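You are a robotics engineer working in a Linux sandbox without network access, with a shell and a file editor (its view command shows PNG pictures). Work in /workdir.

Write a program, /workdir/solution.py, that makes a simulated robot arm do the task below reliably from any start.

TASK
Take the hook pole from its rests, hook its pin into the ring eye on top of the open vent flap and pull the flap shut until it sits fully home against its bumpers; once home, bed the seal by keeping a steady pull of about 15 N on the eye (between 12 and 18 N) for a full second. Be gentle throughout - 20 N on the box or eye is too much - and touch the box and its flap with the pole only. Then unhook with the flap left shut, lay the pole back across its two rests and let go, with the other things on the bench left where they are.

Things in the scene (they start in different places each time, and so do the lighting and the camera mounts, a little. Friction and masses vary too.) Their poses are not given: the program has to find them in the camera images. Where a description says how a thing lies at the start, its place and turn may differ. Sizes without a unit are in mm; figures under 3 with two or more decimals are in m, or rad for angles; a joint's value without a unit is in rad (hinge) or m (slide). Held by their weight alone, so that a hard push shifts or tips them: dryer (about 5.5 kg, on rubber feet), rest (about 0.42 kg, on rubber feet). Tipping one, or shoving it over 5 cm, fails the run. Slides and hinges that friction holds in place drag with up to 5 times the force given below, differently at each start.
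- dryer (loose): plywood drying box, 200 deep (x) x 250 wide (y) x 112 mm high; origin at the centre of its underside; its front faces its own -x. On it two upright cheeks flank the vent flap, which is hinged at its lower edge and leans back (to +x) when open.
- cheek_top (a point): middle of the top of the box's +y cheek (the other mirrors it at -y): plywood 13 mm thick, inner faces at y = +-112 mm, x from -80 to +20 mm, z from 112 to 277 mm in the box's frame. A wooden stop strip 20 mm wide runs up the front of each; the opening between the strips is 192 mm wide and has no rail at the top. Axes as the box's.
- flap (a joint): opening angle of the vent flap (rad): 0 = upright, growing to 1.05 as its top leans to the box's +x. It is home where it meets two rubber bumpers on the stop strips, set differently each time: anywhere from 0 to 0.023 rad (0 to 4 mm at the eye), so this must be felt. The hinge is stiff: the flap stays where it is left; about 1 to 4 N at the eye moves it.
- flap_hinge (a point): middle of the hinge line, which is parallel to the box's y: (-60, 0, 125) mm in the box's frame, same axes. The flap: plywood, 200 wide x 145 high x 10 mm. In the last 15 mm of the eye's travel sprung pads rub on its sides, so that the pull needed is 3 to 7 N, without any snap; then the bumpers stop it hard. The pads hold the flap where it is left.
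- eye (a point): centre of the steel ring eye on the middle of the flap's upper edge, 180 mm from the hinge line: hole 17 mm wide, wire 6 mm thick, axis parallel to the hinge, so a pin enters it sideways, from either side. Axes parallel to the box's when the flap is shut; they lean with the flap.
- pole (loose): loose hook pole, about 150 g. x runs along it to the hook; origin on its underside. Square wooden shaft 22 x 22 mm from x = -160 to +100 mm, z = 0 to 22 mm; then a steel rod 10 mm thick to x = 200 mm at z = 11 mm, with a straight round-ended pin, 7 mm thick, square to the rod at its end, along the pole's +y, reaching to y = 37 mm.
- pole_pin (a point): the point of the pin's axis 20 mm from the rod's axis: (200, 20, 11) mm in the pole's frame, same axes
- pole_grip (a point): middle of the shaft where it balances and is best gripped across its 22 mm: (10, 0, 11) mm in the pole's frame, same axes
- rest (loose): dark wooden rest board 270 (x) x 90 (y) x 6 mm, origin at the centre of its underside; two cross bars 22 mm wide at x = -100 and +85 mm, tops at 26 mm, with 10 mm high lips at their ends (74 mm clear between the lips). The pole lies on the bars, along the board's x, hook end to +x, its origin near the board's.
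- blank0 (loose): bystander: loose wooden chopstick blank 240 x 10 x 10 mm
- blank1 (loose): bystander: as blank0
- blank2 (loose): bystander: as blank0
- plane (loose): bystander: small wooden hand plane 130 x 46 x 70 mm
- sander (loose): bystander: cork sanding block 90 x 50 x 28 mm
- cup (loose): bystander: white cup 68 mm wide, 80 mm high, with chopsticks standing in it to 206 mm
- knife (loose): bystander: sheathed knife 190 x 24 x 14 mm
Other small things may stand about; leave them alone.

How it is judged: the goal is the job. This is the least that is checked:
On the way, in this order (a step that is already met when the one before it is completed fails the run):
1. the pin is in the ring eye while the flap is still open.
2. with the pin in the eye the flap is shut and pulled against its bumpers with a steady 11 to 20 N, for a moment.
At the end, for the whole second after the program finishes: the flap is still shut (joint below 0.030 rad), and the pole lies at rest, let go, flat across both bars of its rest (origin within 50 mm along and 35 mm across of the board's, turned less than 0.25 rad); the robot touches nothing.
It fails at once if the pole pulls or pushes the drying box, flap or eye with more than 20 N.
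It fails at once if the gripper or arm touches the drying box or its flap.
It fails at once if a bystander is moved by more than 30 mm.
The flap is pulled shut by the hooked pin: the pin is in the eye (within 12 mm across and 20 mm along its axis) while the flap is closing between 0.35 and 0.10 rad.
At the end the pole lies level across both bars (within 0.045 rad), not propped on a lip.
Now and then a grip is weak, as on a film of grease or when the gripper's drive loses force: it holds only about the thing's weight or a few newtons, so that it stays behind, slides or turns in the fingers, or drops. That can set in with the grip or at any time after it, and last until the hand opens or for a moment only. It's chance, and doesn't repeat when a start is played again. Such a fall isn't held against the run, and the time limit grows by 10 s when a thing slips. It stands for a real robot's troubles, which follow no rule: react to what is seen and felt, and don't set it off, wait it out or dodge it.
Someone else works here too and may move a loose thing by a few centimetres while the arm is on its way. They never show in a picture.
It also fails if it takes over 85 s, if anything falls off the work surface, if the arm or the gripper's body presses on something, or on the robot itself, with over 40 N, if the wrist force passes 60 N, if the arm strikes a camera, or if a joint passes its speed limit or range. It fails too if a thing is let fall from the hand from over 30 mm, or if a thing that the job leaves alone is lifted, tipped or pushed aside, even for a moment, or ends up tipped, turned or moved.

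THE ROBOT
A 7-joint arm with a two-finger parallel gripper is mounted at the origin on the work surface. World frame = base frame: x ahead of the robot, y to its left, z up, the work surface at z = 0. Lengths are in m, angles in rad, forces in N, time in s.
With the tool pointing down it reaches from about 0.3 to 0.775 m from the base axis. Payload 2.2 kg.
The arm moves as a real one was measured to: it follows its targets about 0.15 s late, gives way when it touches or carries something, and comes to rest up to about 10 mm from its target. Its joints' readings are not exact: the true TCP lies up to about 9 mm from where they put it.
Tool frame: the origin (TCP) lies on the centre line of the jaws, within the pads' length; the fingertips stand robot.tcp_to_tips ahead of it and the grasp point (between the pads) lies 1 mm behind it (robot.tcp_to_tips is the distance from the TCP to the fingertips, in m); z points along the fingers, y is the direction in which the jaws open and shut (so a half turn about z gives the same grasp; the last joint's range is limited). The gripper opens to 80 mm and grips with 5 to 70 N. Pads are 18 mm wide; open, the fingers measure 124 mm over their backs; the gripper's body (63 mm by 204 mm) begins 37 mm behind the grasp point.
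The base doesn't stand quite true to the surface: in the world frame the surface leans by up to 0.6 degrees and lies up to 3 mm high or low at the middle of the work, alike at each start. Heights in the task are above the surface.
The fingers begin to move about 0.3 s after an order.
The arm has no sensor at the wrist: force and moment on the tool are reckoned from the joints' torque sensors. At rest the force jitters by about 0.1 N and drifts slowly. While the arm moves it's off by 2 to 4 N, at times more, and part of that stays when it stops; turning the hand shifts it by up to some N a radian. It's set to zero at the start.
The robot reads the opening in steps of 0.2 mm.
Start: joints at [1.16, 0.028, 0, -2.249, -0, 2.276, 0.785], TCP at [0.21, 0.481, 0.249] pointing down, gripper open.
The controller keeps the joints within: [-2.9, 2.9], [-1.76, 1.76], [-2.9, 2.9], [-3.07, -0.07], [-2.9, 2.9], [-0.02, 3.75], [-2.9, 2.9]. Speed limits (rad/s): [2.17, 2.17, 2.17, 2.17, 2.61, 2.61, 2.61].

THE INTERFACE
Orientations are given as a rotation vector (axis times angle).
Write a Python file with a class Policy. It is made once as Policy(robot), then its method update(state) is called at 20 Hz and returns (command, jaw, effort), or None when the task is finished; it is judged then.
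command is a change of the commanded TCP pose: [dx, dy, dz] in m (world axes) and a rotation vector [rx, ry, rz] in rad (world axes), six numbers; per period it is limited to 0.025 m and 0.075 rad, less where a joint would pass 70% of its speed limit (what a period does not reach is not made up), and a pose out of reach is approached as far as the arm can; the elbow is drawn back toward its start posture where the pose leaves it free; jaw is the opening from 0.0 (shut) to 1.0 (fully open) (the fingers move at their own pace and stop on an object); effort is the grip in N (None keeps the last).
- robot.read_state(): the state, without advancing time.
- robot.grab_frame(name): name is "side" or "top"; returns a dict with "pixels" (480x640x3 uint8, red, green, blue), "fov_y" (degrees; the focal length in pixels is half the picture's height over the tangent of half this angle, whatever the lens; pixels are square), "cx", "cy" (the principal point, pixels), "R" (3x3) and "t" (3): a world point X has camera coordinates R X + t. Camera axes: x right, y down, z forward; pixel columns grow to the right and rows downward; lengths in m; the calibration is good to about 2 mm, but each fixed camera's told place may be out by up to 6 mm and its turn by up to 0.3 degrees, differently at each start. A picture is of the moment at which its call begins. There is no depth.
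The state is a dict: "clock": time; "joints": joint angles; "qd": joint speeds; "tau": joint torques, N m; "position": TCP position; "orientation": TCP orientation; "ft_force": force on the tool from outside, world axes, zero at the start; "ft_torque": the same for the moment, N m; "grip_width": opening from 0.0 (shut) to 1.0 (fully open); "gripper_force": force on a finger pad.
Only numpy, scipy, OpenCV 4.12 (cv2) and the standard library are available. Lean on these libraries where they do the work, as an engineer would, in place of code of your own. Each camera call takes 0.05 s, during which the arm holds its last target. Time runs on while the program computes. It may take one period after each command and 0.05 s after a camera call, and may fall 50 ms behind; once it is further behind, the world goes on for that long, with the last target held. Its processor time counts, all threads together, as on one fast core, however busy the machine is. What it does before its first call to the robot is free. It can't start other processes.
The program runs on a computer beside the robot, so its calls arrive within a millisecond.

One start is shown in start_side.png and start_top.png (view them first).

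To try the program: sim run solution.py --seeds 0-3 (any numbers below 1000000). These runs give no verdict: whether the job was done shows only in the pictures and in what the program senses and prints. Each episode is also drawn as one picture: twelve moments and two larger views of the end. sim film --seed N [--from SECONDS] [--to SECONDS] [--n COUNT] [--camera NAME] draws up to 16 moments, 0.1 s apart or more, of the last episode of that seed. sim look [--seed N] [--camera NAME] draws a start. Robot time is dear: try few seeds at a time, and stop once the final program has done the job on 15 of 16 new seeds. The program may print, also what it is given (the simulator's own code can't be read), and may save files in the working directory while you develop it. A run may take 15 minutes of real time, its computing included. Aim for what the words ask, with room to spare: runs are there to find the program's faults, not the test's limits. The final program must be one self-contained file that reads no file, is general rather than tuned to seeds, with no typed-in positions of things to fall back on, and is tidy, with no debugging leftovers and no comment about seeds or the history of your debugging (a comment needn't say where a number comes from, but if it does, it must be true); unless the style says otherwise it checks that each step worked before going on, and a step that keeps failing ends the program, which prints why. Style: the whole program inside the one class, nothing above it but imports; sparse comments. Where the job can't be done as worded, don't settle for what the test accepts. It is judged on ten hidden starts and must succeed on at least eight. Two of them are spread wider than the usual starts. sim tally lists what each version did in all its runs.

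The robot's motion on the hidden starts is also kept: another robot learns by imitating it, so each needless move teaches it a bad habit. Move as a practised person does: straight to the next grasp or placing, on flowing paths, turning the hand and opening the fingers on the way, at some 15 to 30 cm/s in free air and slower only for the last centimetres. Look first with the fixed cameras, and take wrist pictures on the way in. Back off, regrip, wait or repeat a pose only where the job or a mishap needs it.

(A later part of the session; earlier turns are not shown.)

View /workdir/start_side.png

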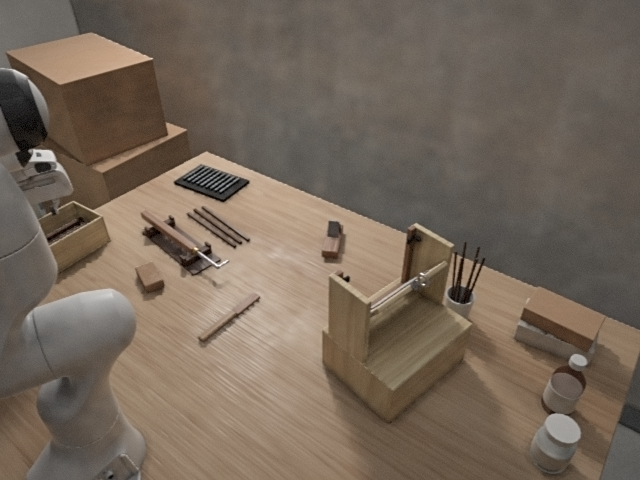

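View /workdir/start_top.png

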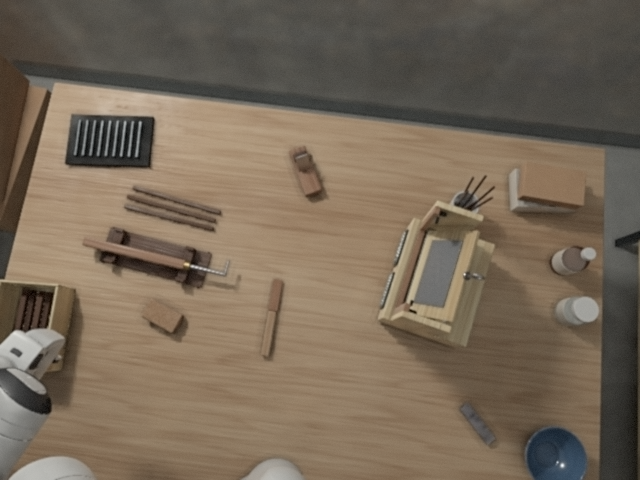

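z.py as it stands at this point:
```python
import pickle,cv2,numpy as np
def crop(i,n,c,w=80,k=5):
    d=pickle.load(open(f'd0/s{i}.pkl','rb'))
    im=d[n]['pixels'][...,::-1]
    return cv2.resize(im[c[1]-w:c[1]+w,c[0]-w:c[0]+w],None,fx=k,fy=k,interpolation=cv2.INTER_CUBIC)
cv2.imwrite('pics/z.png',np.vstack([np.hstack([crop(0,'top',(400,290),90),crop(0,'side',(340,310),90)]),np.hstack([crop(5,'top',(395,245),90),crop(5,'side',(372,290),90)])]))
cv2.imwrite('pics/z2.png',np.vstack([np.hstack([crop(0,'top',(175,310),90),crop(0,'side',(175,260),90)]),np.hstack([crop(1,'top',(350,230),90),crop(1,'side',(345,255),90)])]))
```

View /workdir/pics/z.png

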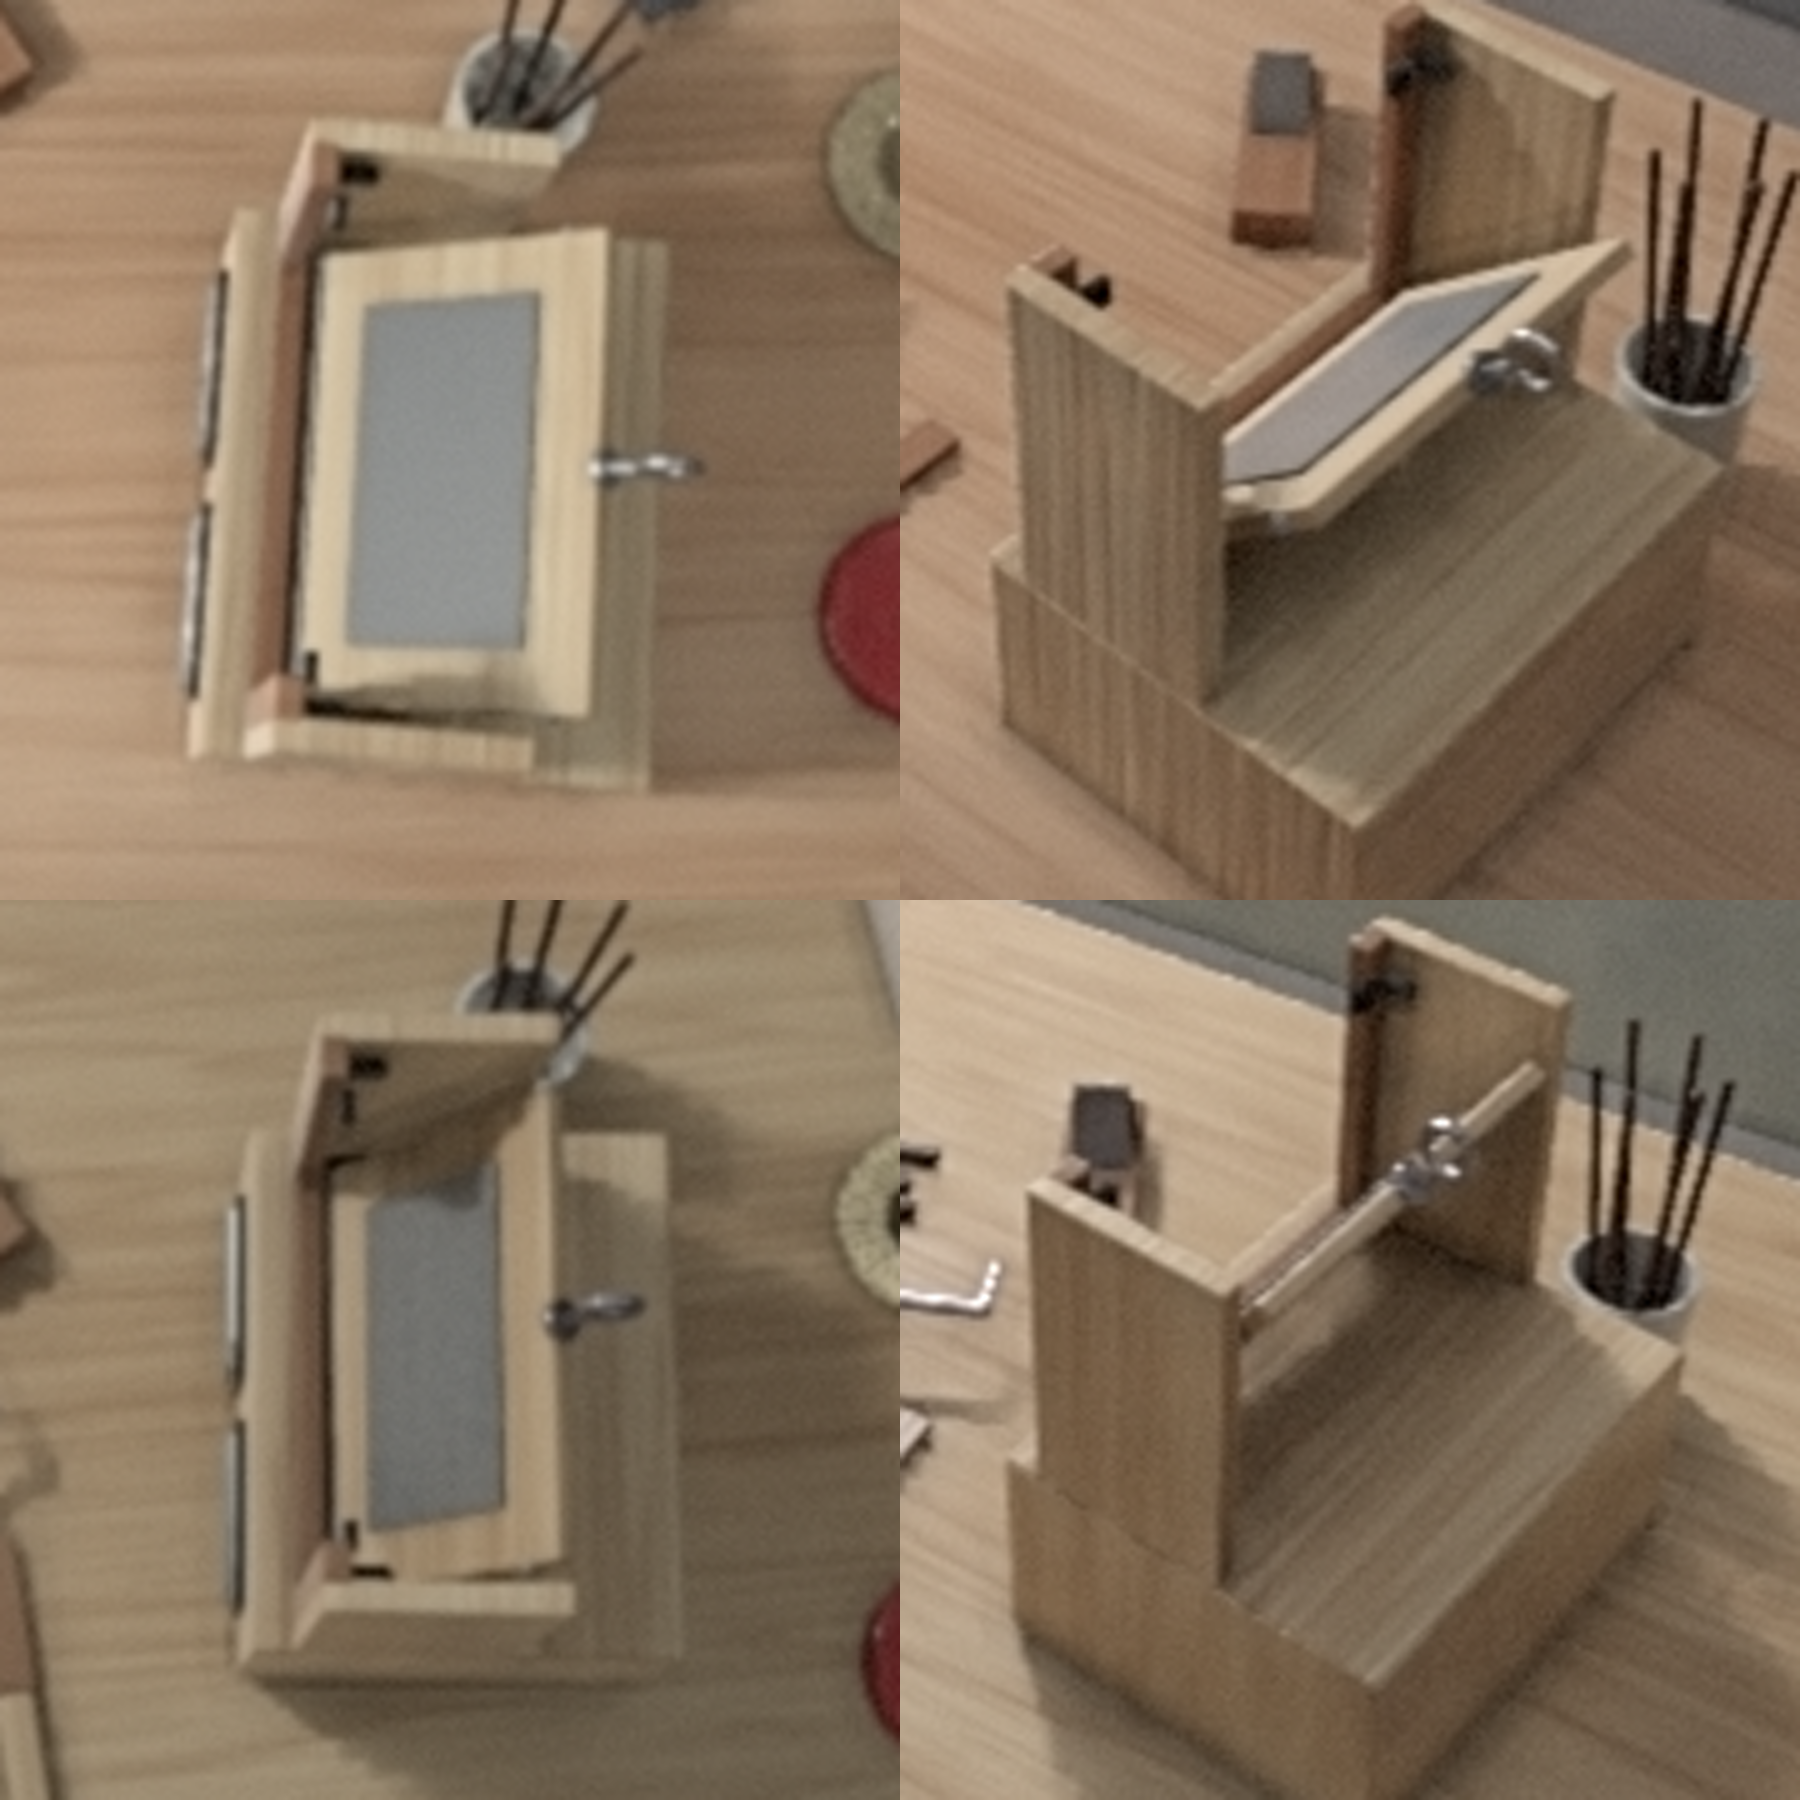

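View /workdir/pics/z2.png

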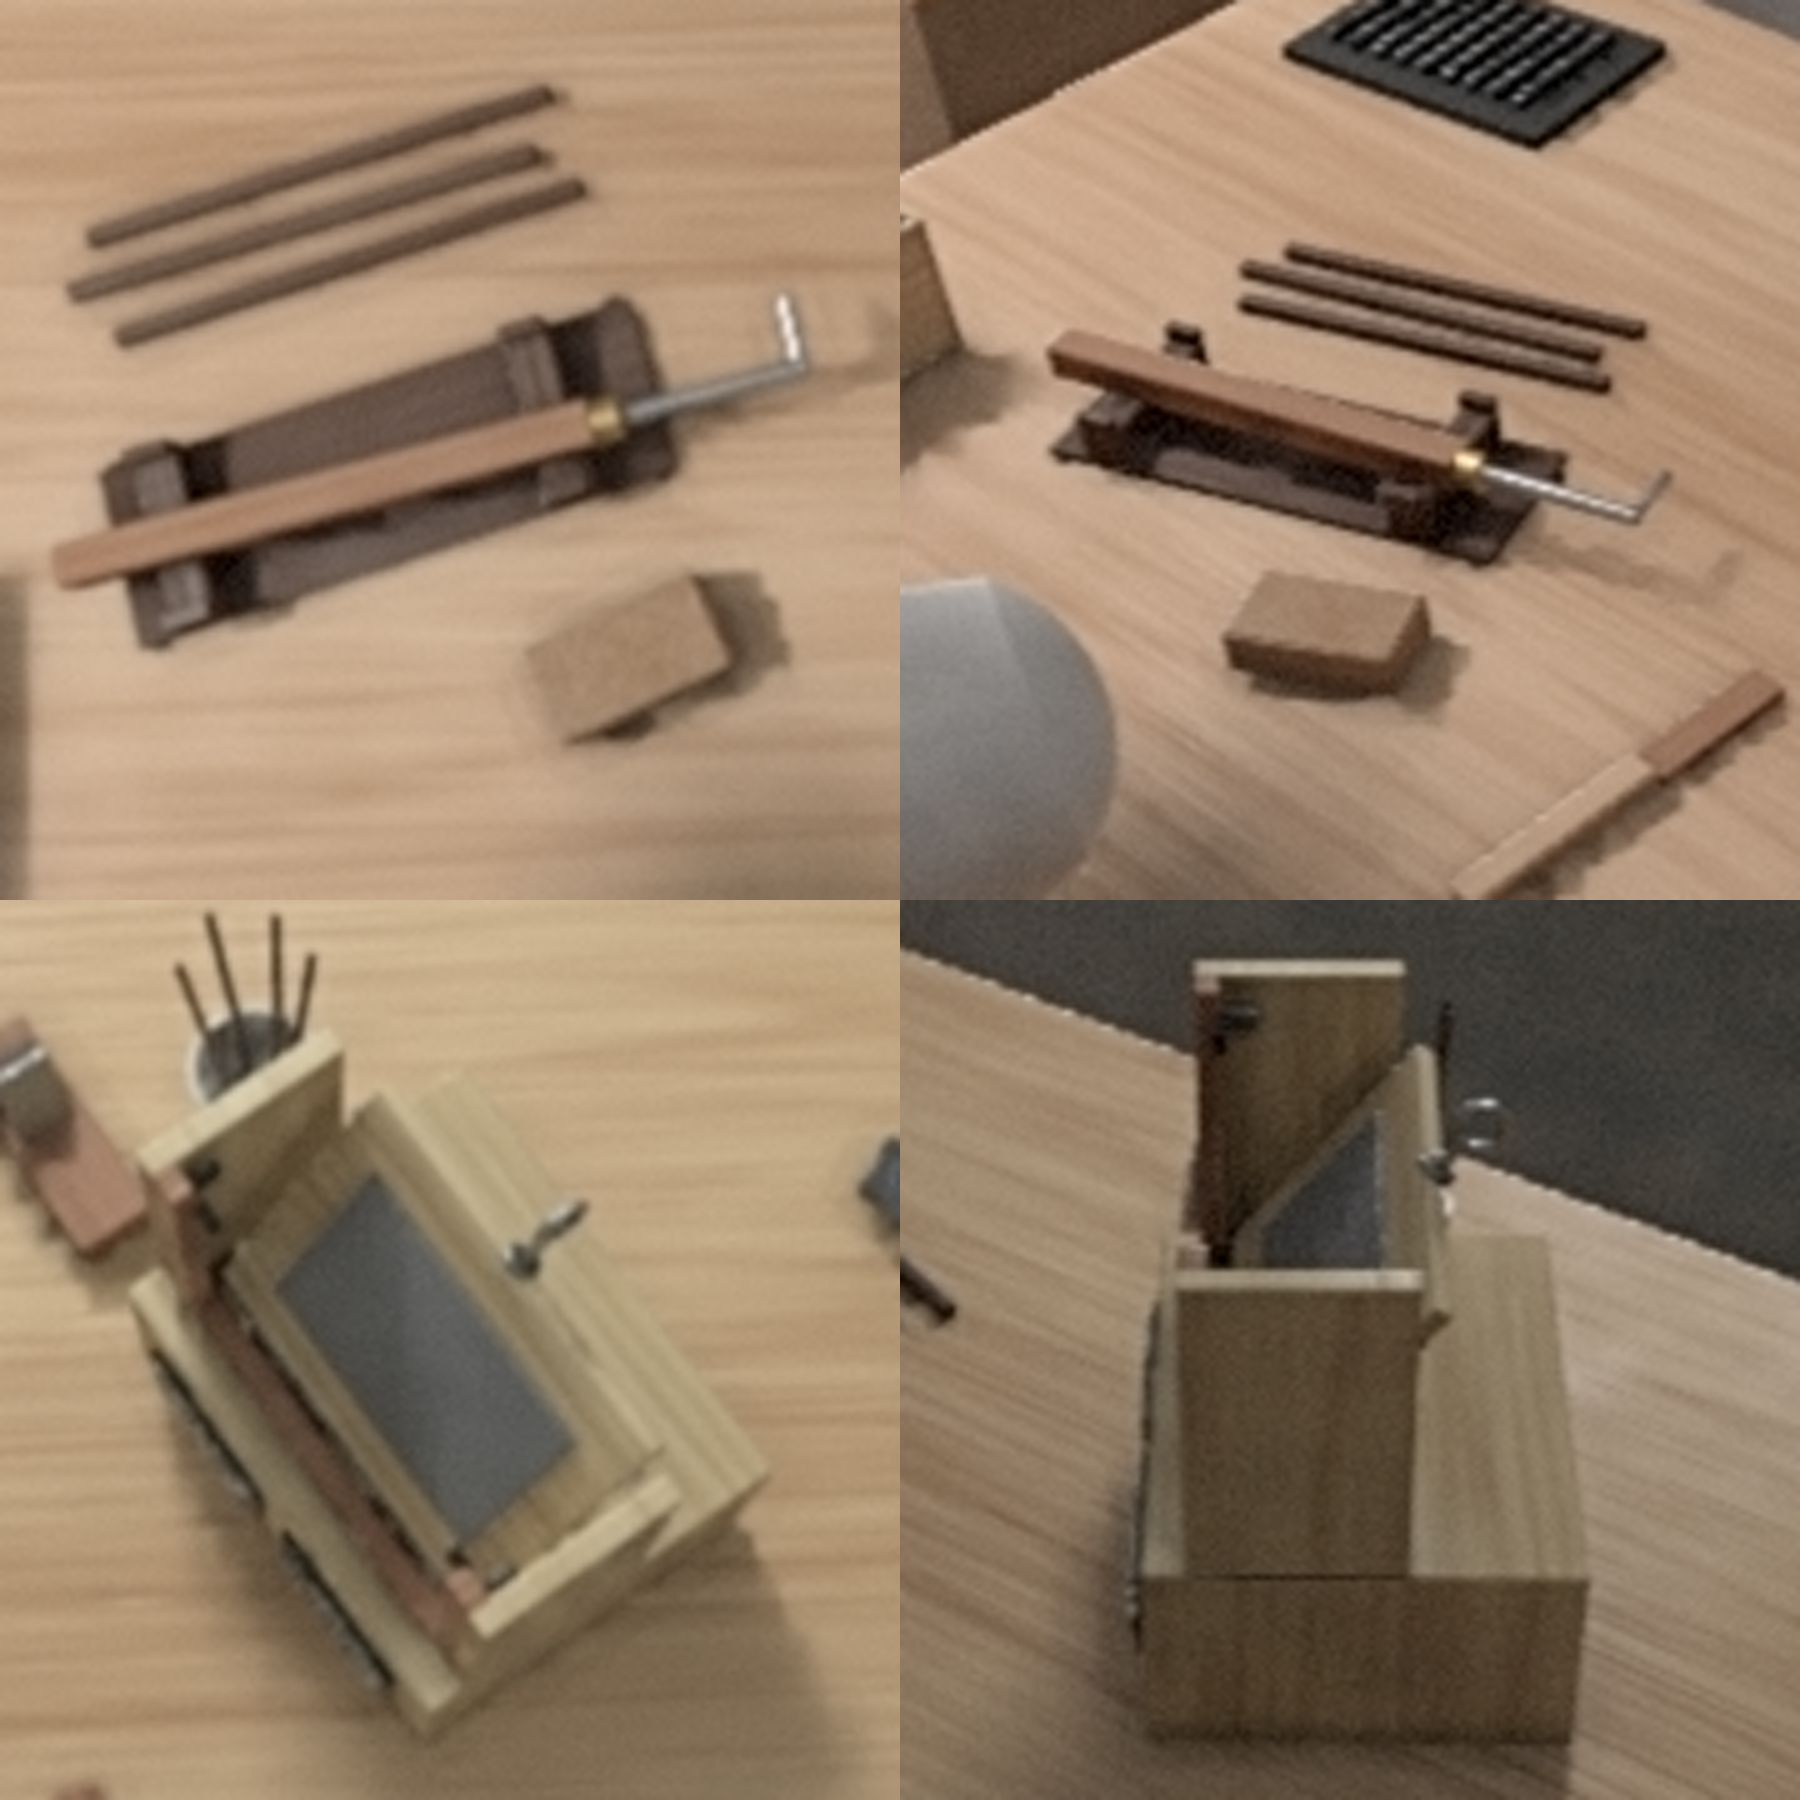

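```bash
cd /workdir; cat > t1.py <<'E'
import pickle,cv2,numpy as np
from scipy.ndimage import map_coordinates
# straightness of the table's far edge, and noise
for i in (0,4,9):
    d=pickle.load(open(f'd0/s{i}.pkl','rb'))
    im=d['top']['pixels'].astype(float); s=im[...,0]-im[...,2]
    us=np.arange(70,540,10); vs=[]
    for u in us:
        p=im[:,u-2:u+3,0].mean(1); c=s[:,u-2:u+3].mean(1); v=np.argmax(c[90:]>35)+90
        g=np.diff(p[v-4:v+5]).clip(0)**2; vs.append(v-3.5+(g*np.arange(8)).sum()/g.sum())
    print(np.polyfit((us-320)/250,vs,2), (im-d['top2']['pixels']).std()/1.414)
    print(np.round(d['top']['R'],3))
E
python3 t1.py
```

```text
[ -0.20954479  -4.85600154 124.3451663 ] 1.4638352211783
[[-0.024 -1.    -0.009]
 [-0.975  0.026 -0.22 ]
 [ 0.221  0.003 -0.975]]
[ -0.3279597   20.94019484 130.35090188] 1.5200397285759633
[[ 0.083 -0.997 -0.003]
 [-0.97  -0.08  -0.23 ]
 [ 0.229  0.021 -0.973]]
[-9.46840751e-02 -1.02417781e+01  1.29737923e+02] 1.4520441275807356
[[-0.044 -0.999 -0.012]
 [-0.972  0.046 -0.228]
 [ 0.229  0.001 -0.973]]
```

```bash
cd /workdir; cat > vis.py <<'E'
import itertools

import cv2
import numpy as np
from scipy.spatial import cKDTree
from scipy.spatial.transform import Rotation


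class Policy:
    # A pose is [x, y, z, yaw, pitch, roll, flap angle, top camera's error (3), side camera's error (3)].
    CAMERAS = ("top", "side")
    HINGE = np.array([-0.060, 0.0, 0.125])
    EYE_RADIUS = 0.180
    PANEL = (-6, -5, -70, 70, 30, 120)

    # ---------------------------------------------------------------- models

    def build_models(self):
        body = [(-100, 100, -125, 125, 0, 112), (-80, 20, 112, 125, 112, 277), (-80, 20, -125, -112, 112, 277)]
        strips = [(-80, -68, 96, 112, 112, 277), (-80, -68, -112, -96, 112, 277)]
        flap = [(-5, 5, -100, 100, 5, 150), self.PANEL]
        self.box_model = self.make_model(body + strips, flap, step=0.008)
        bars = [(x - 11, x + 11, -45, 45, 6, 26) for x in (-100, 85)]
        self.rest_model = self.make_model([(-135, 135, -45, 45, 0, 6)] + bars, step=0.006)
        rods = [((116, 0, 11), (196, 0, 11), 5), ((200, 8, 11), (200, 34, 11), 3.5)]
        self.pole_model = self.make_model([(-160, 100, -11, 11, 0, 22)], rods=rods, step=0.004)

    @staticmethod
    def make_model(blocks, hinged=(), rods=(), step=0.006):
        """Points along the edges of blocks (x0, x1, y0, y1, z0, z1) and rods (a, b, radius), given in mm."""
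        solids = [(np.reshape(b, (3, 2)).T / 1000, part) for part, group in enumerate((blocks, hinged)) for b in group]
        edges = [(np.divide(a, 1000), np.divide(b, 1000), side * r / 1000, 0) for a, b, r in rods for side in (-1, 1)]
        for limits, part in solids:
            for a, b in itertools.combinations(np.array(list(itertools.product(*limits.T))), 2):
                if np.count_nonzero(a != b) == 1 and np.linalg.norm(b - a) > 0.009:
                    edges.append((a, b, 0.0, part))
        rows = []
        for index, (a, b, radius, part) in enumerate(edges):
            length = np.linalg.norm(b - a)
            count = max(int(length / step), 1)
            rows += [[*(a + (b - a) * (k + 0.5) / count), *((b - a) / length), radius, part, index] for k in range(count)]
        return {"solids": solids, "points": np.array(rows)}

    @staticmethod
    def turn(yaw, pitch=0.0, roll=0.0):
        return Rotation.from_euler("ZYX", [yaw, pitch, roll]).as_matrix()

    def part_frames(self, pose):
        rot = self.turn(*pose[3:6])
        c, s = np.cos(pose[6]), np.sin(pose[6])
        return [(rot, pose[:3]), (rot @ [[c, 0, s], [0, 1, 0], [-s, 0, c]], pose[:3] + rot @ self.HINGE)]

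    def place(self, points, pose):
        (r0, p0), (r1, p1) = self.part_frames(pose)
        hinged = points[:, 7:8] > 0
        return (np.where(hinged, points[:, :3] @ r1.T + p1, points[:, :3] @ r0.T + p0),
                np.where(hinged, points[:, 3:6] @ r1.T, points[:, 3:6] @ r0.T))

    # ---------------------------------------------------------------- vision

    def make_view(self, name, frame):
        rot, t = np.array(frame["R"]), np.array(frame["t"])
        rgb = cv2.GaussianBlur(frame["pixels"].astype(np.float32), (0, 0), 0.6)
        r, g, b = cv2.split(cv2.log(rgb + 12.0))
        first = 7 + 3 * self.CAMERAS.index(name)
        return {"R": rot, "t": t, "eye": -rot.T @ t, "centre": np.array([frame["cx"], frame["cy"]]),
                "f": rgb.shape[0] / 2 / np.tan(np.radians(frame["fov_y"]) / 2), "error": slice(first, first + 3),
                "image": cv2.merge([g, 2.0 * (r - g), 2.0 * (g - b)])}

    @staticmethod
    def project(view, points):
        local = points @ view["R"].T + view["t"]
        return view["f"] * local[..., :2] / local[..., 2:] + view["centre"]

    @staticmethod
    def on_plane(view, pixels, height):
        rays = np.c_[(np.reshape(pixels, (-1, 2)) - view["centre"]) / view["f"], np.ones(np.size(pixels) // 2)] @ view["R"]
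        return view["eye"] + rays * (height - view["eye"][2]) / rays[:, 2:]

    @staticmethod
    def sample(image, pixels):
        flat = pixels.reshape(len(pixels), -1, 2).astype(np.float32)
        return cv2.remap(image, flat, None, cv2.INTER_LINEAR, borderMode=cv2.BORDER_REPLICATE).reshape(*pixels.shape[:-1], -1)

    def solids(self, model, pose):
        frames = self.part_frames(pose)
        return [(*frames[part], limits) for limits, part in model["solids"]]

    @staticmethod
    def hidden(view, points, solids):
        result = np.zeros(len(points), bool)
        for rot, origin, limits in solids:
            start = rot.T @ (points - origin).T
            ray = rot.T @ (view["eye"] - points).T + 1e-12
            a, b = (limits[0, :, None] + 2e-4 - start) / ray, (limits[1, :, None] - 2e-4 - start) / ray
            result |= np.maximum(np.minimum(a, b).max(0), 0) < np.maximum(a, b).min(0)
        return result

    def outline(self, view, model, pose, obstacles=()):
        """The model's edge points that this view can see, with their pixels and the edges' normals there."""
        points = model["points"]
        world, along = self.place(points, pose)
        keep = ~self.hidden(view, world, self.solids(model, pose) + list(obstacles))
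        points, world, along = points[keep], world[keep] + pose[view["error"]], along[keep]
        pixels = self.project(view, world)
        tangent = self.project(view, world + 0.001 * along) - pixels
        normals = tangent[:, ::-1] * [1, -1] / (np.linalg.norm(tangent, axis=1, keepdims=True) + 1e-9)
        pixels = pixels + normals * points[:, 6:7] * view["f"] / (world @ view["R"][2] + view["t"][2])[:, None]
        keep = np.all((pixels > 4) & (pixels < np.array(view["image"].shape[1::-1]) - 5), axis=1)
        return points[keep], world[keep], pixels[keep], normals[keep]

    def edge_strength(self, view, pixels, normals, offsets):
        tangents = normals[:, ::-1] * [1, -1]
        grid = pixels[:, None] + normals[:, None] * np.r_[offsets[0] - 0.5, offsets, offsets[-1] + 0.5][:, None]
        colour = sum(self.sample(view["image"], grid + k * tangents[:, None]) for k in (-1.5, 0.0, 1.5)) / 3
        return np.linalg.norm(colour[:, 2:] - colour[:, :-2], axis=2)

    def fit(self, views, model, pose, sigma, obstacles=(), reaches=(4, 3, 2, 1.5), prior=None):
        """Pulls the model's edges onto the pictures'. Returns the pose and, per view, the share of edges found."""
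        pose = np.array(pose, float)
        prior = pose.copy() if prior is None else prior
        free = np.flatnonzero(sigma)
        spread = np.asarray(sigma)[free]
        for reach in reaches:
            rows, gaps, weights, found = [], [], [], []
            for view in views:
                points, world, pixels, normals = self.outline(view, model, pose, obstacles)
                if len(points) < 10:
                    found.append(0.0)
                    continue
                offsets = np.arange(-reach - 0.5, reach + 0.6, 0.5)
                edge = self.edge_strength(view, pixels, normals, offsets)
                left, mid, right = edge[:, :-2], edge[:, 1:-1], edge[:, 2:]
                merit = (mid >= left) * (mid > right) * mid / (mid + 0.08) * np.exp(-0.5 * (offsets[1:-1] / reach) ** 2)
                pick = np.arange(len(points)), merit.argmax(1)
                left, mid, right = left[pick], mid[pick], right[pick]
                gap = offsets[1:-1][pick[1]] + np.clip(0.25 * (right - left) / (2 * mid - left - right + 1e-6), -0.5, 0.5)
                weight = (merit[pick] > 0) * mid ** 2 / (mid ** 2 + 0.05 ** 2)
                found.append(np.mean(weight * np.exp(-0.5 * gap ** 2)))
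                slopes = []
                for k in free:
                    nudged = pose + 1e-4 * (np.arange(len(pose)) == k)
                    moved = self.place(points, nudged)[0] + nudged[view["error"]]
                    slopes.append(np.sum((self.project(view, moved) - self.project(view, world)) * normals, axis=1) / 1e-4)
                rows.append(np.transpose(slopes) * spread)
                gaps.append(gap)
                weights.append(weight)
            if not rows:
                break
            rows, gaps, weights = np.vstack(rows), np.concatenate(gaps), np.concatenate(weights)
            step = np.zeros(len(free))
            for _ in range(5):
                w = 0.5 * weights / (1 + ((gaps - rows @ step) / (0.3 * reach)) ** 2)
                step = np.linalg.solve(rows.T * w @ rows + np.eye(len(free)), rows.T @ (w * gaps) + (prior - pose)[free] / spread)
            pose[free] += step * spread
        return pose, np.array(found)

    def scan(self, views, model, pose, span, yaws, flaps=(0.0,), obstacles=(), step=0.004):
        """Coarse search on the bench's plane round a pose, by the edges' contrast."""
        ticks = np.arange(-span, span + 1e-6, step)
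        shifts = np.array([(x, y, 0.0) for x in ticks for y in ticks])
        sparse = dict(model, points=model["points"][::3])
        best = (-np.inf, pose)
        for yaw, flap in itertools.product(yaws, flaps):
            trial = pose + np.r_[0, 0, 0, yaw, 0, 0, flap, np.zeros(6)]
            score = np.zeros(len(shifts))
            for view in views:
                _, world, pixels, normals = self.outline(view, sparse, trial, obstacles)
                if len(world) < 5:
                    continue
                middle = world.mean(0)
                grid = pixels[:, None] + (self.project(view, middle + shifts) - self.project(view, middle))
                across = self.sample(view["image"], grid + normals[:, None]) - self.sample(view["image"], grid - normals[:, None])
                contrast = np.sqrt(np.einsum("ijk,ijk->ij", across, across))
                score += np.mean(contrast / (contrast + 0.15), axis=0)
            if score.max() > best[0]:
                trial[:3] += shifts[score.argmax()]
                best = (score.max(), trial)
        return best

    def find_box(self, views):
        """Looks for the flap's grey panel from above, then fits the whole box to both pictures."""
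        top = views[0]
        warmth = top["image"][..., 1] + top["image"][..., 2]
        guesses = []
        for share in (0.35, 0.55):
            mask = cv2.morphologyEx((warmth < share * np.median(warmth[warmth > 0.4])).astype(np.uint8), cv2.MORPH_OPEN, np.ones((5, 5)))
            for contour in cv2.findContours(mask, cv2.RETR_LIST, cv2.CHAIN_APPROX_SIMPLE)[0]:
                flat = self.on_plane(top, contour, 0.175)[:, :2].astype(np.float32)
                centre, size, angle = cv2.minAreaRect(flat)
                if not (0.11 < max(size) < 0.19 and 0.025 < min(size) < 0.11 and cv2.contourArea(flat) > 0.7 * np.prod(size)):
                    continue
                if any(np.linalg.norm(np.subtract(centre, c)) < 0.01 for c, _ in guesses):
                    continue
                guesses.append((centre, np.radians(angle) + (np.pi / 2 if size[0] > size[1] else 0)))
        trials = []
        for (centre, yaw), flip in itertools.product(guesses, (0, np.pi)):
            pose = np.r_[centre, 0, yaw + flip, 0, 0, 0.85, np.zeros(6)]
            trials.append(self.scan(views, self.box_model, pose, 0.02, (-0.06, 0, 0.06), (-0.17, 0, 0.17)))
        sigma = np.r_[0.03, 0.03, 0.002, 0.2, 0.005, 0.005, 0.3, [0.004] * 6]
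        fits = [self.fit(views, self.box_model, pose, sigma, reaches=(6, 4, 3, 2, 2, 1.5, 1.5))
                for _, pose in sorted(trials, key=lambda t: -t[0])[:2]]
        return max(fits, key=lambda f: f[1].sum(), default=(None, np.zeros(2)))
E
cat > dev.py <<'E'
import pickle,cv2,numpy as np
np.set_printoptions(precision=4,suppress=True,linewidth=200)
def draw(P,view,frame,items,c,w=90,k=4,obst=()):
    c=np.round(P.project(view,np.array(c))).astype(int); c=np.clip(c,w,[640-w,480-w])
    im=cv2.resize(frame['pixels'][c[1]-w:c[1]+w,c[0]-w:c[0]+w,::-1],None,fx=k,fy=k,interpolation=cv2.INTER_CUBIC)
    for model,pose in items:
        if model is None: px=P.project(view,pose)
        else: px=P.outline(view,model,pose,obst)[2]
        for p in px:
            q=(p-c+w+0.5)*k-0.5; cv2.circle(im,tuple(np.round(q*8).astype(int).tolist()),8,(0,255,0),-1,cv2.LINE_AA,3)
    return im
def ring(P,pose,view):
    R,p=P.part_frames(pose)[1]; a=np.linspace(0,6.28,12)
    return (np.c_[.0115*np.cos(a),0*a,.18+.0115*np.sin(a)])@R.T+p+pose[view['error']]
E
cat > t2.py <<'E'
from dev import *; import time
from vis import Policy
P=Policy(); P.build_models(); ims=[]; out=[]
for i in range(12):
    d=pickle.load(open(f'd0/s{i}.pkl','rb')); t=time.process_time()
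    V=[P.make_view(n,d[n]) for n in P.CAMERAS]
    pose,q=P.find_box(V); print(i,pose,q,time.process_time()-t); out.append(pose)
    if i in(0,1,5,11): ims.append(np.hstack([draw(P,v,d[n],[(P.box_model,pose),(None,ring(P,pose,v))],pose[:3]+[0,0,.15],k=5) for v,n in zip(V,P.CAMERAS)]))
cv2.imwrite('pics/z.png',np.vstack(ims[:2]));cv2.imwrite('pics/z2.png',np.vstack(ims[2:])); np.save('box.npy',out)
E
export OMP_NUM_THREADS=1 OPENBLAS_NUM_THREADS=1; python3 t2.py
```

View /workdir/pics/z.png

```text
0 [ 0.4694 -0.2315 -0.0003  4.6085  0.0074 -0.003   0.8433  0.0023  0.0002  0.0033 -0.0023 -0.0001 -0.0043] [0.577  0.6586] 0.14841678999999997
1 [ 0.6193 -0.1198 -0.0011  5.2905  0.0054  0.0005  0.6497 -0.0029  0.0047 -0.0005  0.0029 -0.0046 -0.004 ] [0.508  0.7194] 0.17704513
2 [ 0.4179 -0.1596  0.0008  4.4669  0.0068  0.0015  0.7731  0.0002 -0.0026  0.0018 -0.0001  0.0027  0.0016] [0.638  0.6471] 0.14451549000000008
3 [ 0.4866 -0.2106 -0.0002  4.4506  0.0031  0.0007  0.5945 -0.0005 -0.0023  0.0013  0.0005  0.0023 -0.0022] [0.5217 0.6678] 0.17599209000000005
4 [ 0.5475 -0.1243 -0.0012  4.1867  0.0034 -0.0011  0.7749 -0.0008 -0.0008 -0.0035  0.0008  0.0009 -0.0013] [0.6121 0.6231] 0.20128571000000006
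5 [ 0.5561 -0.2337 -0.0002  4.6009  0.0046 -0.0018  0.5888 -0.0011 -0.0001 -0.0023  0.0011  0.0001  0.0014] [0.5875 0.6066] 0.13820502999999995
6 [ 0.4909 -0.2142  0.0005  4.5268  0.004  -0.0013  0.9044 -0.0021 -0.0028  0.0004  0.0022  0.0029  0.0016] [0.4947 0.7122] 0.13864788999999988
7 [ 0.4451 -0.1742 -0.0001  4.3185  0.0071 -0.0009  0.665   0.0006 -0.0032 -0.0018 -0.0006  0.0033  0.0014] [0.575  0.5969] 0.16298465000000006
8 [ 0.474  -0.165  -0.0009  4.8353  0.0011 -0.0005  0.8637 -0.0006  0.0018 -0.0003  0.0006 -0.0017 -0.0034] [0.6013 0.6448] 0.18007025
9 [ 0.5087 -0.1413 -0.0013  4.5772  0.0072 -0.0008  0.8109  0.0037 -0.0033 -0.0005 -0.0038  0.0034 -0.0047] [0.5953 0.6138] 0.13303370000000014
10 [ 0.4849 -0.2844 -0.0005  4.5754  0.0051 -0.0018  0.7381 -0.0011 -0.0046 -0.0005  0.0011  0.0047 -0.0016] [0.5556 0.6359] 0.14471449999999986
11 [ 0.4689 -0.2224 -0.0002  4.0228  0.004  -0.0022  0.6159 -0.005  -0.002  -0.0025  0.0051  0.0021  0.0015] [0.5767 0.5327] 0.17217214999999975
```

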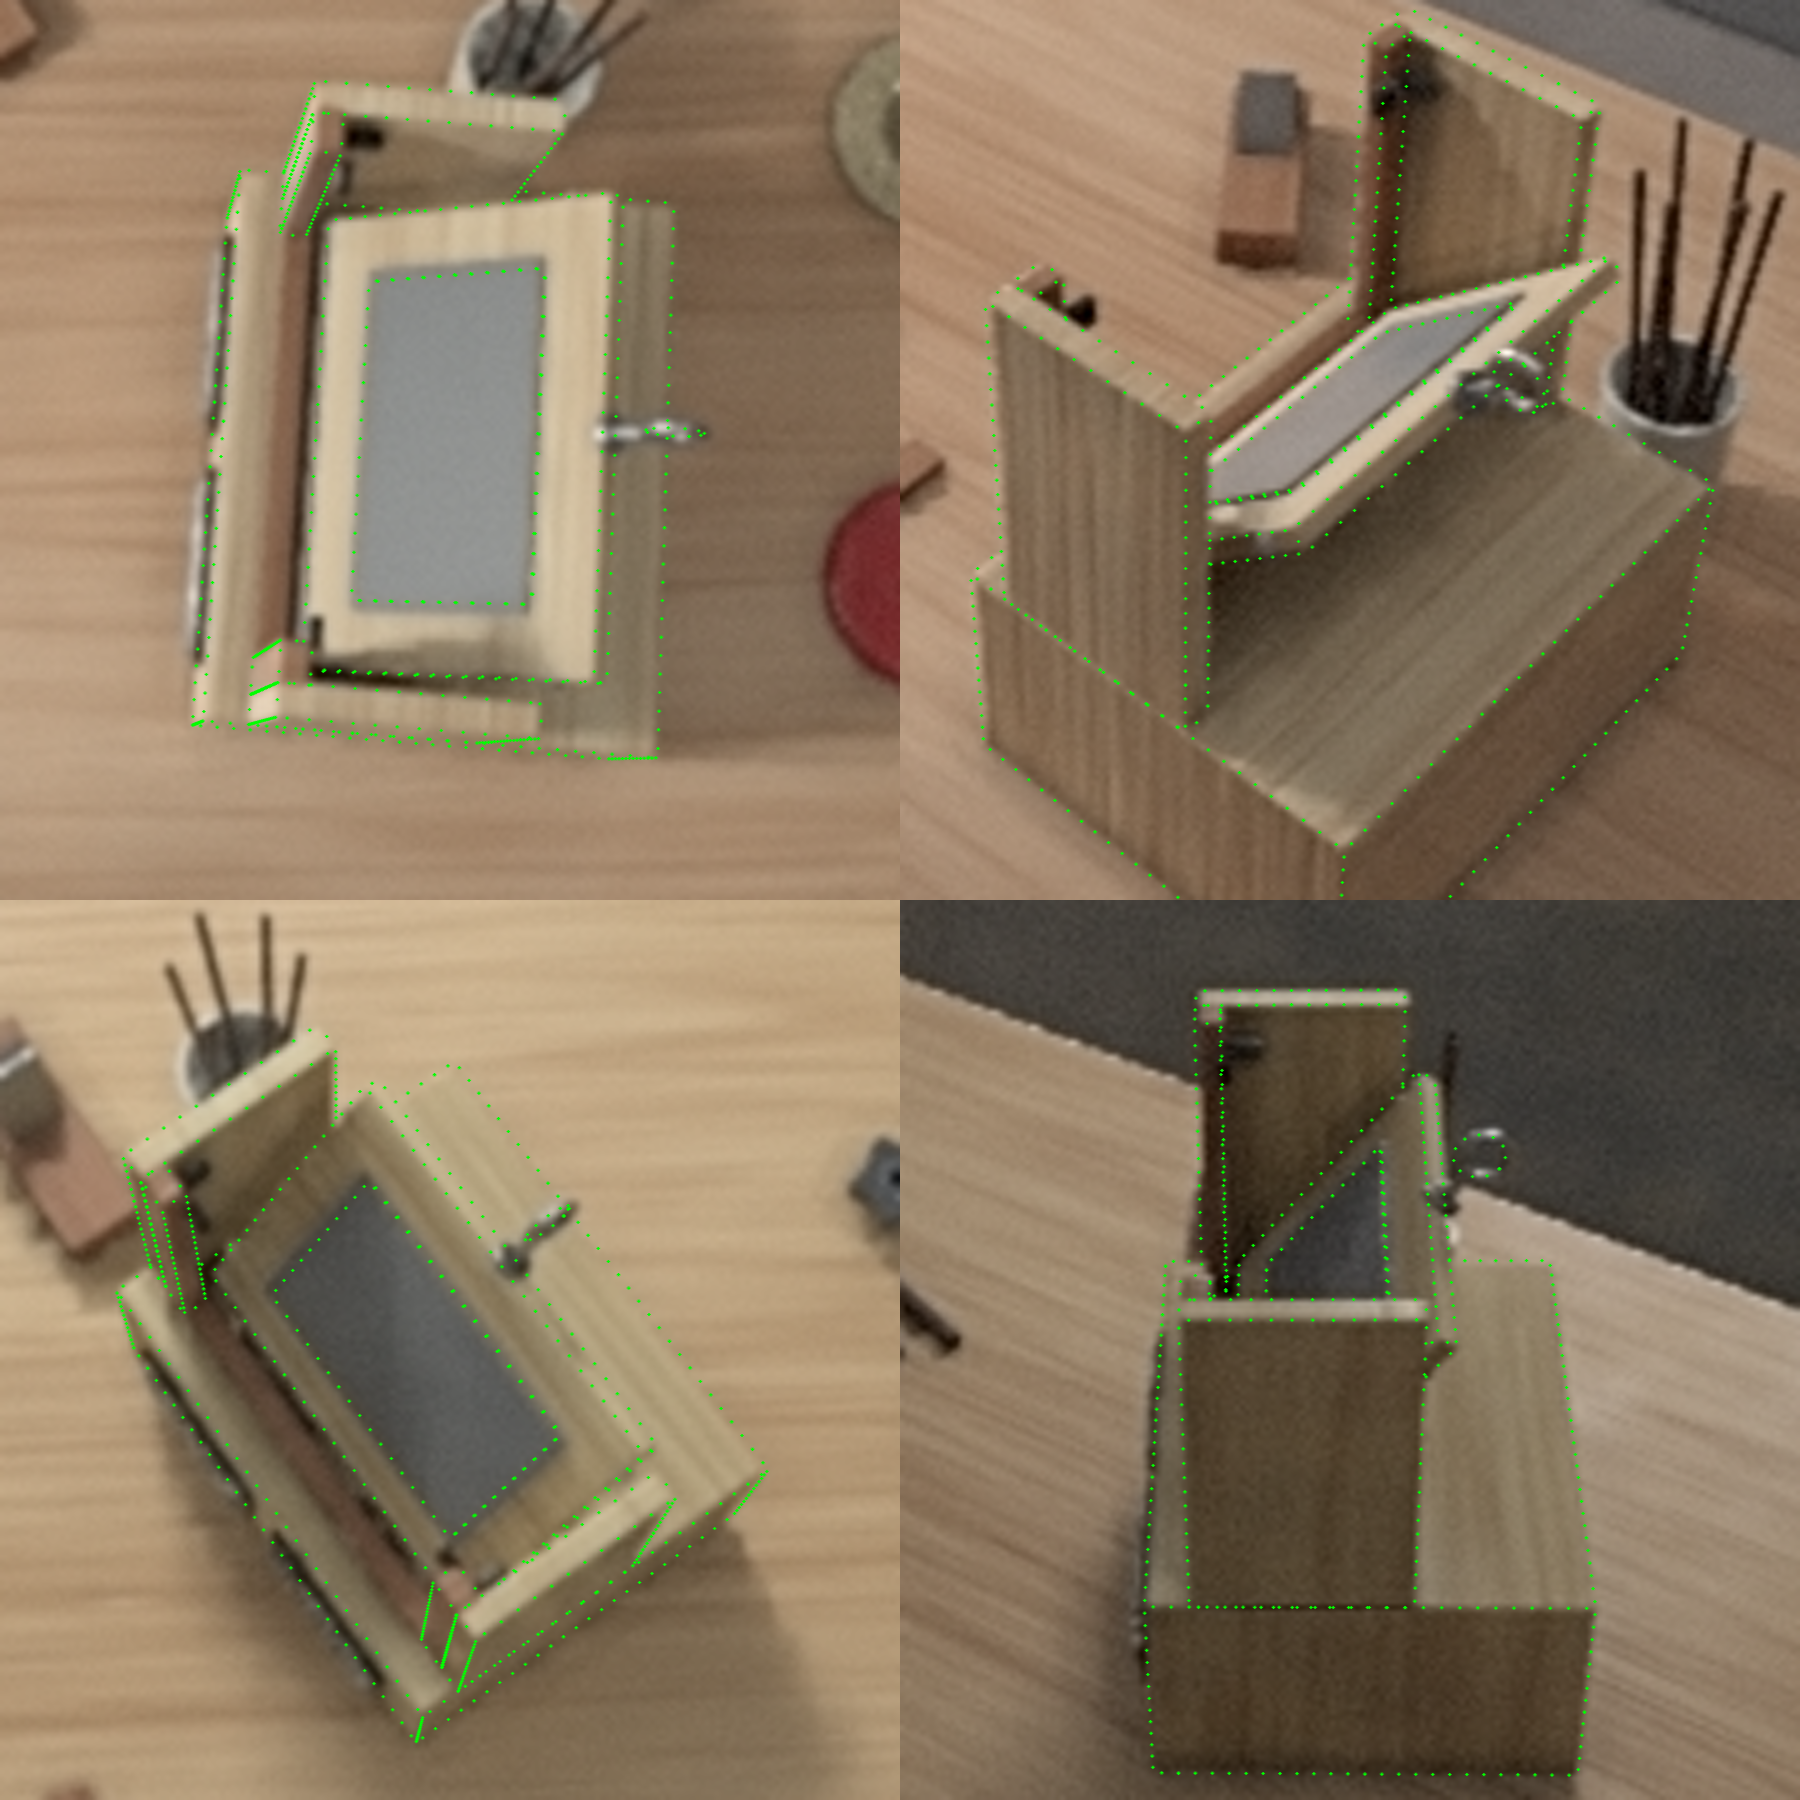

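```bash
cd /workdir; python3 - <<'E'
s=open('vis.py').read()
s=s.replace("""        r, g, b = cv2.split(cv2.log(rgb + 12.0))
""","""        r, g, b = cv2.split(rgb)
        light = cv2.blur(g, (41, 41)) + 12.0
""").replace("""cv2.merge([g, 2.0 * (r - g), 2.0 * (g - b)])}""","""cv2.merge([g / light, 2.0 * (r - g) / light, 2.0 * (g - b) / light]), "rgb": rgb}""")
s=s.replace("""warmth = top["image"][..., 1] + top["image"][..., 2]""","""warmth = 1 - top["rgb"][..., 2] / (top["rgb"][..., 0] + 1)""").replace("warmth > 0.4","warmth > 0.2")
s=s.replace("-70, 70, 30, 120","-75, 75, 30, 120")
s=s.replace("""        keep = np.all((pixels > 4) & (pixels < np.array(view["image"].shape[1::-1]) - 5), axis=1)
""","""        keep = np.all((pixels > 4) & (pixels < np.array(view["image"].shape[1::-1]) - 5), axis=1)
        keep &= np.linalg.norm(tangent, axis=1) > 0.15
""")
open('vis.py','w').write(s)
E
cat > t3.py <<'E'
from dev import *
from vis import Policy
P=Policy(); P.build_models(); B=np.load('box.npy')
res={}
for i in range(12):
    d=pickle.load(open(f'd0/s{i}.pkl','rb'))
    V=[P.make_view(n,d[n]) for n in P.CAMERAS]
    pose,q=P.find_box(V); B[i]=pose; print(i,pose,q)
    for k,v in enumerate(V):
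        pts,w,px,n=P.outline(v,P.box_model,pose); off=np.arange(-2.5,2.6,.25)
        g=px[:,None]+n[:,None]*off[:,None]
        e=np.linalg.norm(P.sample(v['image'],g+.5*n[:,None])-P.sample(v['image'],g-.5*n[:,None]),axis=2)
        J=[]
        for a in range(3):
            p2=pts.copy(); p2[:,a]+=.001
            J.append(((P.project(v,P.place(p2,pose)[0]+pose[v['error']])-P.project(v,w))*n).sum(1))
        J=np.array(J).T
        for idx in np.unique(pts[:,8]):
            m=pts[:,8]==idx; pr=e[m].mean(0)
            if m.sum()>5 and pr.max()>.05 and 0<pr.argmax()<len(off)-1:
                j=J[m].mean(0); res.setdefault((int(idx),k),[]).append((*(off[pr.argmax()]*j/(j@j)),pr.max()))
pts=P.box_model['points']
for (idx,k),r in sorted(res.items()):
    if len(r)>=6: print(idx,k,len(r),pts[pts[:,8]==idx][:,:3].mean(0)*1000,np.round(np.median(r,0),2),np.round(np.std(r,0)[:3],1))
np.save('box.npy',B)
E
export OMP_NUM_THREADS=1 OPENBLAS_NUM_THREADS=1; python3 t3.py
```

```text
0 [ 0.4699 -0.2311 -0.0006  4.6043  0.0069 -0.0037  0.8464  0.0021 -0.0001  0.0026 -0.0021  0.0001 -0.0049] [0.6492 0.6529]
1 [ 0.6196 -0.1198 -0.0012  5.2853  0.0044 -0.0008  0.6546 -0.0036  0.0048  0.      0.0038 -0.0049 -0.0048] [0.5712 0.7014]
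2 [ 0.4181 -0.1594  0.0007  4.4638  0.0049  0.0009  0.7743 -0.     -0.003   0.0016  0.      0.003   0.0011] [0.7557 0.6208]
3 [ 0.4864 -0.2106 -0.0002  4.4516 -0.0007 -0.0003  0.6001 -0.0006 -0.0024  0.0013  0.0005  0.0023 -0.0022] [0.616  0.6473]
4 [ 0.5477 -0.1239 -0.0013  4.1861  0.0024 -0.0009  0.7772 -0.0012 -0.0011 -0.0035  0.0012  0.0012 -0.0019] [0.6687 0.591 ]
5 [ 0.5581 -0.2324 -0.0005  4.5981  0.0048  0.0009  0.5936 -0.0024 -0.0008 -0.0018  0.0024  0.0008 -0.0002] [0.6582 0.5939]
6 [ 0.4908 -0.2146  0.0005  4.5261  0.0026 -0.0004  0.9038 -0.0022 -0.0031  0.0005  0.0023  0.0031  0.0014] [0.5877 0.6994]
7 [ 0.4452 -0.174  -0.      4.317   0.0044 -0.0013  0.6702  0.0005 -0.0034 -0.0012 -0.0005  0.0034  0.0011] [0.6258 0.5643]
8 [ 0.4736 -0.1649 -0.0006  4.8334  0.002  -0.0016  0.8632 -0.0004  0.0022  0.0009  0.0004 -0.0021 -0.0032] [0.6784 0.6395]
9 [ 0.5092 -0.141  -0.0012  4.5767  0.0043 -0.0007  0.8153  0.0031 -0.0034  0.001  -0.0032  0.0034 -0.0057] [0.6619 0.5957]
10 [ 0.4852 -0.2836 -0.0009  4.5735  0.0016 -0.0018  0.7948 -0.0003 -0.0028 -0.0024  0.0003  0.0028 -0.001 ] [0.5998 0.5031]
11 [ 0.4686 -0.2226 -0.      4.0201  0.0021 -0.0017  0.618  -0.005  -0.0019 -0.0024  0.005   0.0019  0.0022] [0.5943 0.5017]
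0 1 9 [-100. -125.   56.] [ 0.41  0.45 -0.    0.09] [1.3 0.6 0. ]
1 0 6 [-100.   -0.    0.] [ 1.9  -0.    0.08  0.2 ] [2.3 0.  0.1]
2 1 9 [   0. -125.    0.] [0.   0.   0.   0.07] [0.  1.6 0.9]
3 0 12 [-100.   -0.  112.] [ 0.    0.   -0.02  0.2 ] [1.3 0.  0.1]
3 1 8 [-100.   -0.  112.] [0.  0.  0.  0.1] [2.4 0.  1.5]
4 1 9 [   0. -125.  112.] [ 0.   -0.88 -0.54  0.06] [0.  1.2 0.6]
7 0 11 [  0. 125. 112.] [ 0.   -1.73 -0.52  0.09] [0.  1.1 0.3]
7 1 11 [  0. 125. 112.] [ 0.   -0.92 -0.73  0.14] [0.  0.8 0.8]
8 1 9 [ 100. -125.   56.] [-0.09  0.    0.    0.13] [0.3 0.3 0. ]
9 1 11 [100.  -0.   0.] [-3.38 -0.    1.26  0.06] [2.3 0.  1.1]
10 0 6 [100.  -0. 112.] [-0.56 -0.   -0.11  0.08] [0.3 0.  0.1]
10 1 12 [100.  -0. 112.] [0.  0.  0.  0.1] [0.8 0.  0.3]
11 1 7 [100. 125.  56.] [-1.11 -0.6   0.    0.09] [0.4 0.5 0. ]
16 0 12 [-30. 112. 277.] [0.   0.   0.   0.15] [0.  0.5 0.2]
16 1 12 [-30. 112. 277.] [ 0.   -0.17 -0.16  0.19] [0.  0.2 0.2]
19 0 12 [-30. 125. 277.] [ 0.   -0.24 -0.06  0.13] [0.  0.3 0.1]
19 1 6 [-30. 125. 277.] [0.   0.   0.   0.25] [0.  0.2 0.3]
20 1 7 [ 20.  112.  194.5] [ 0.58  0.9  -0.    0.12] [1.4 0.7 0. ]
23 1 11 [ 20.  125.  194.5] [-0.6  -0.45  0.    0.22] [0.3 0.2 0. ]
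24 1 10 [ -80.  -125.   194.5] [0.49 0.63 0.   0.14] [0.6 0.6 0. ]
28 0 7 [ -30. -125.  277.] [0.   0.47 0.   0.08] [0.  0.4 0. ]
28 1 12 [ -30. -125.  277.] [0.   0.   0.   0.15] [0.  0.3 0.2]
31 0 12 [ -30. -112.  277.] [0.   0.   0.   0.22] [0.  0.3 0. ]
31 1 12 [ -30. -112.  277.] [0.   0.   0.   0.17] [0.  0.3 0.2]
32 1 10 [  20.  -125.   194.5] [0.   0.   0.   0.15] [0.4 0.5 0. ]
35 1 11 [  20.  -112.   194.5] [-0.21 -0.37  0.    0.1 ] [0.3 0.3 0. ]
36 1 11 [-80.   96.  194.5] [1.45 1.5  0.   0.2 ] [0.6 1.3 0. ]
47 1 11 [-68.  112.  194.5] [0.66 0.6  0.   0.09] [0.5 0.5 0. ]
60 0 7 [  -5.  -100.    77.5] [0.   0.   0.   0.15] [0.2 1.3 0. ]
60 1 6 [  -5.  -100.    77.5] [-0.2   0.    0.    0.32] [0.3 0.1 0. ]
61 0 12 [-5.  0.  5.] [0.   0.   0.   0.28] [0.5 0.  0.6]
61 1 6 [-5.  0.  5.] [0.  0.  0.  0.3] [0.4 0.  0.1]
63 0 12 [ -5.   0. 150.] [0.  0.  0.  0.2] [0.6 0.  0.9]
63 1 11 [ -5.   0. 150.] [0.   0.   0.   0.22] [1.5 0.  0.1]
65 0 12 [ -5.  100.   77.5] [ 0.14 -0.51  0.    0.19] [0.2 0.4 0. ]
65 1 8 [ -5.  100.   77.5] [-0.53  0.17  0.    0.25] [1.7 0.5 0. ]
68 0 8 [   5.  -100.    77.5] [ 0.24 -1.6   0.    0.16] [0.3 1.9 0. ]
70 1 11 [  5.   0. 150.] [-1.99 -0.   -0.13  0.1 ] [1.7 0.  0.4]
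72 0 12 [ -6. -75.  75.] [ 0.04 -0.53  0.    0.11] [0.1 0.4 0. ]
73 0 12 [-6.  0. 30.] [-0.44 -0.   -0.38  0.15] [0.4 0.  0.5]
74 0 12 [ -6.   0. 120.] [0.47 0.   0.54 0.18] [0.6 0.  0.9]
74 1 8 [ -6.   0. 120.] [0.46 0.   0.08 0.24] [1.3 0.  0.4]
75 0 12 [-6. 75. 75.] [-0.17  0.53 -0.    0.14] [0.1 0.4 0. ]
75 1 8 [-6. 75. 75.] [-3.2   0.98 -0.    0.2 ] [1.6 0.5 0. ]
76 0 12 [ -5. -75.  75.] [ 0.04 -0.52 -0.    0.11] [0.1 0.5 0. ]
78 0 12 [ -5.   0. 120.] [0.13 0.   0.17 0.18] [0.6 0.  0.9]
78 1 8 [ -5.   0. 120.] [-0.48  0.   -0.08  0.26] [1.7 0.  0.7]
```

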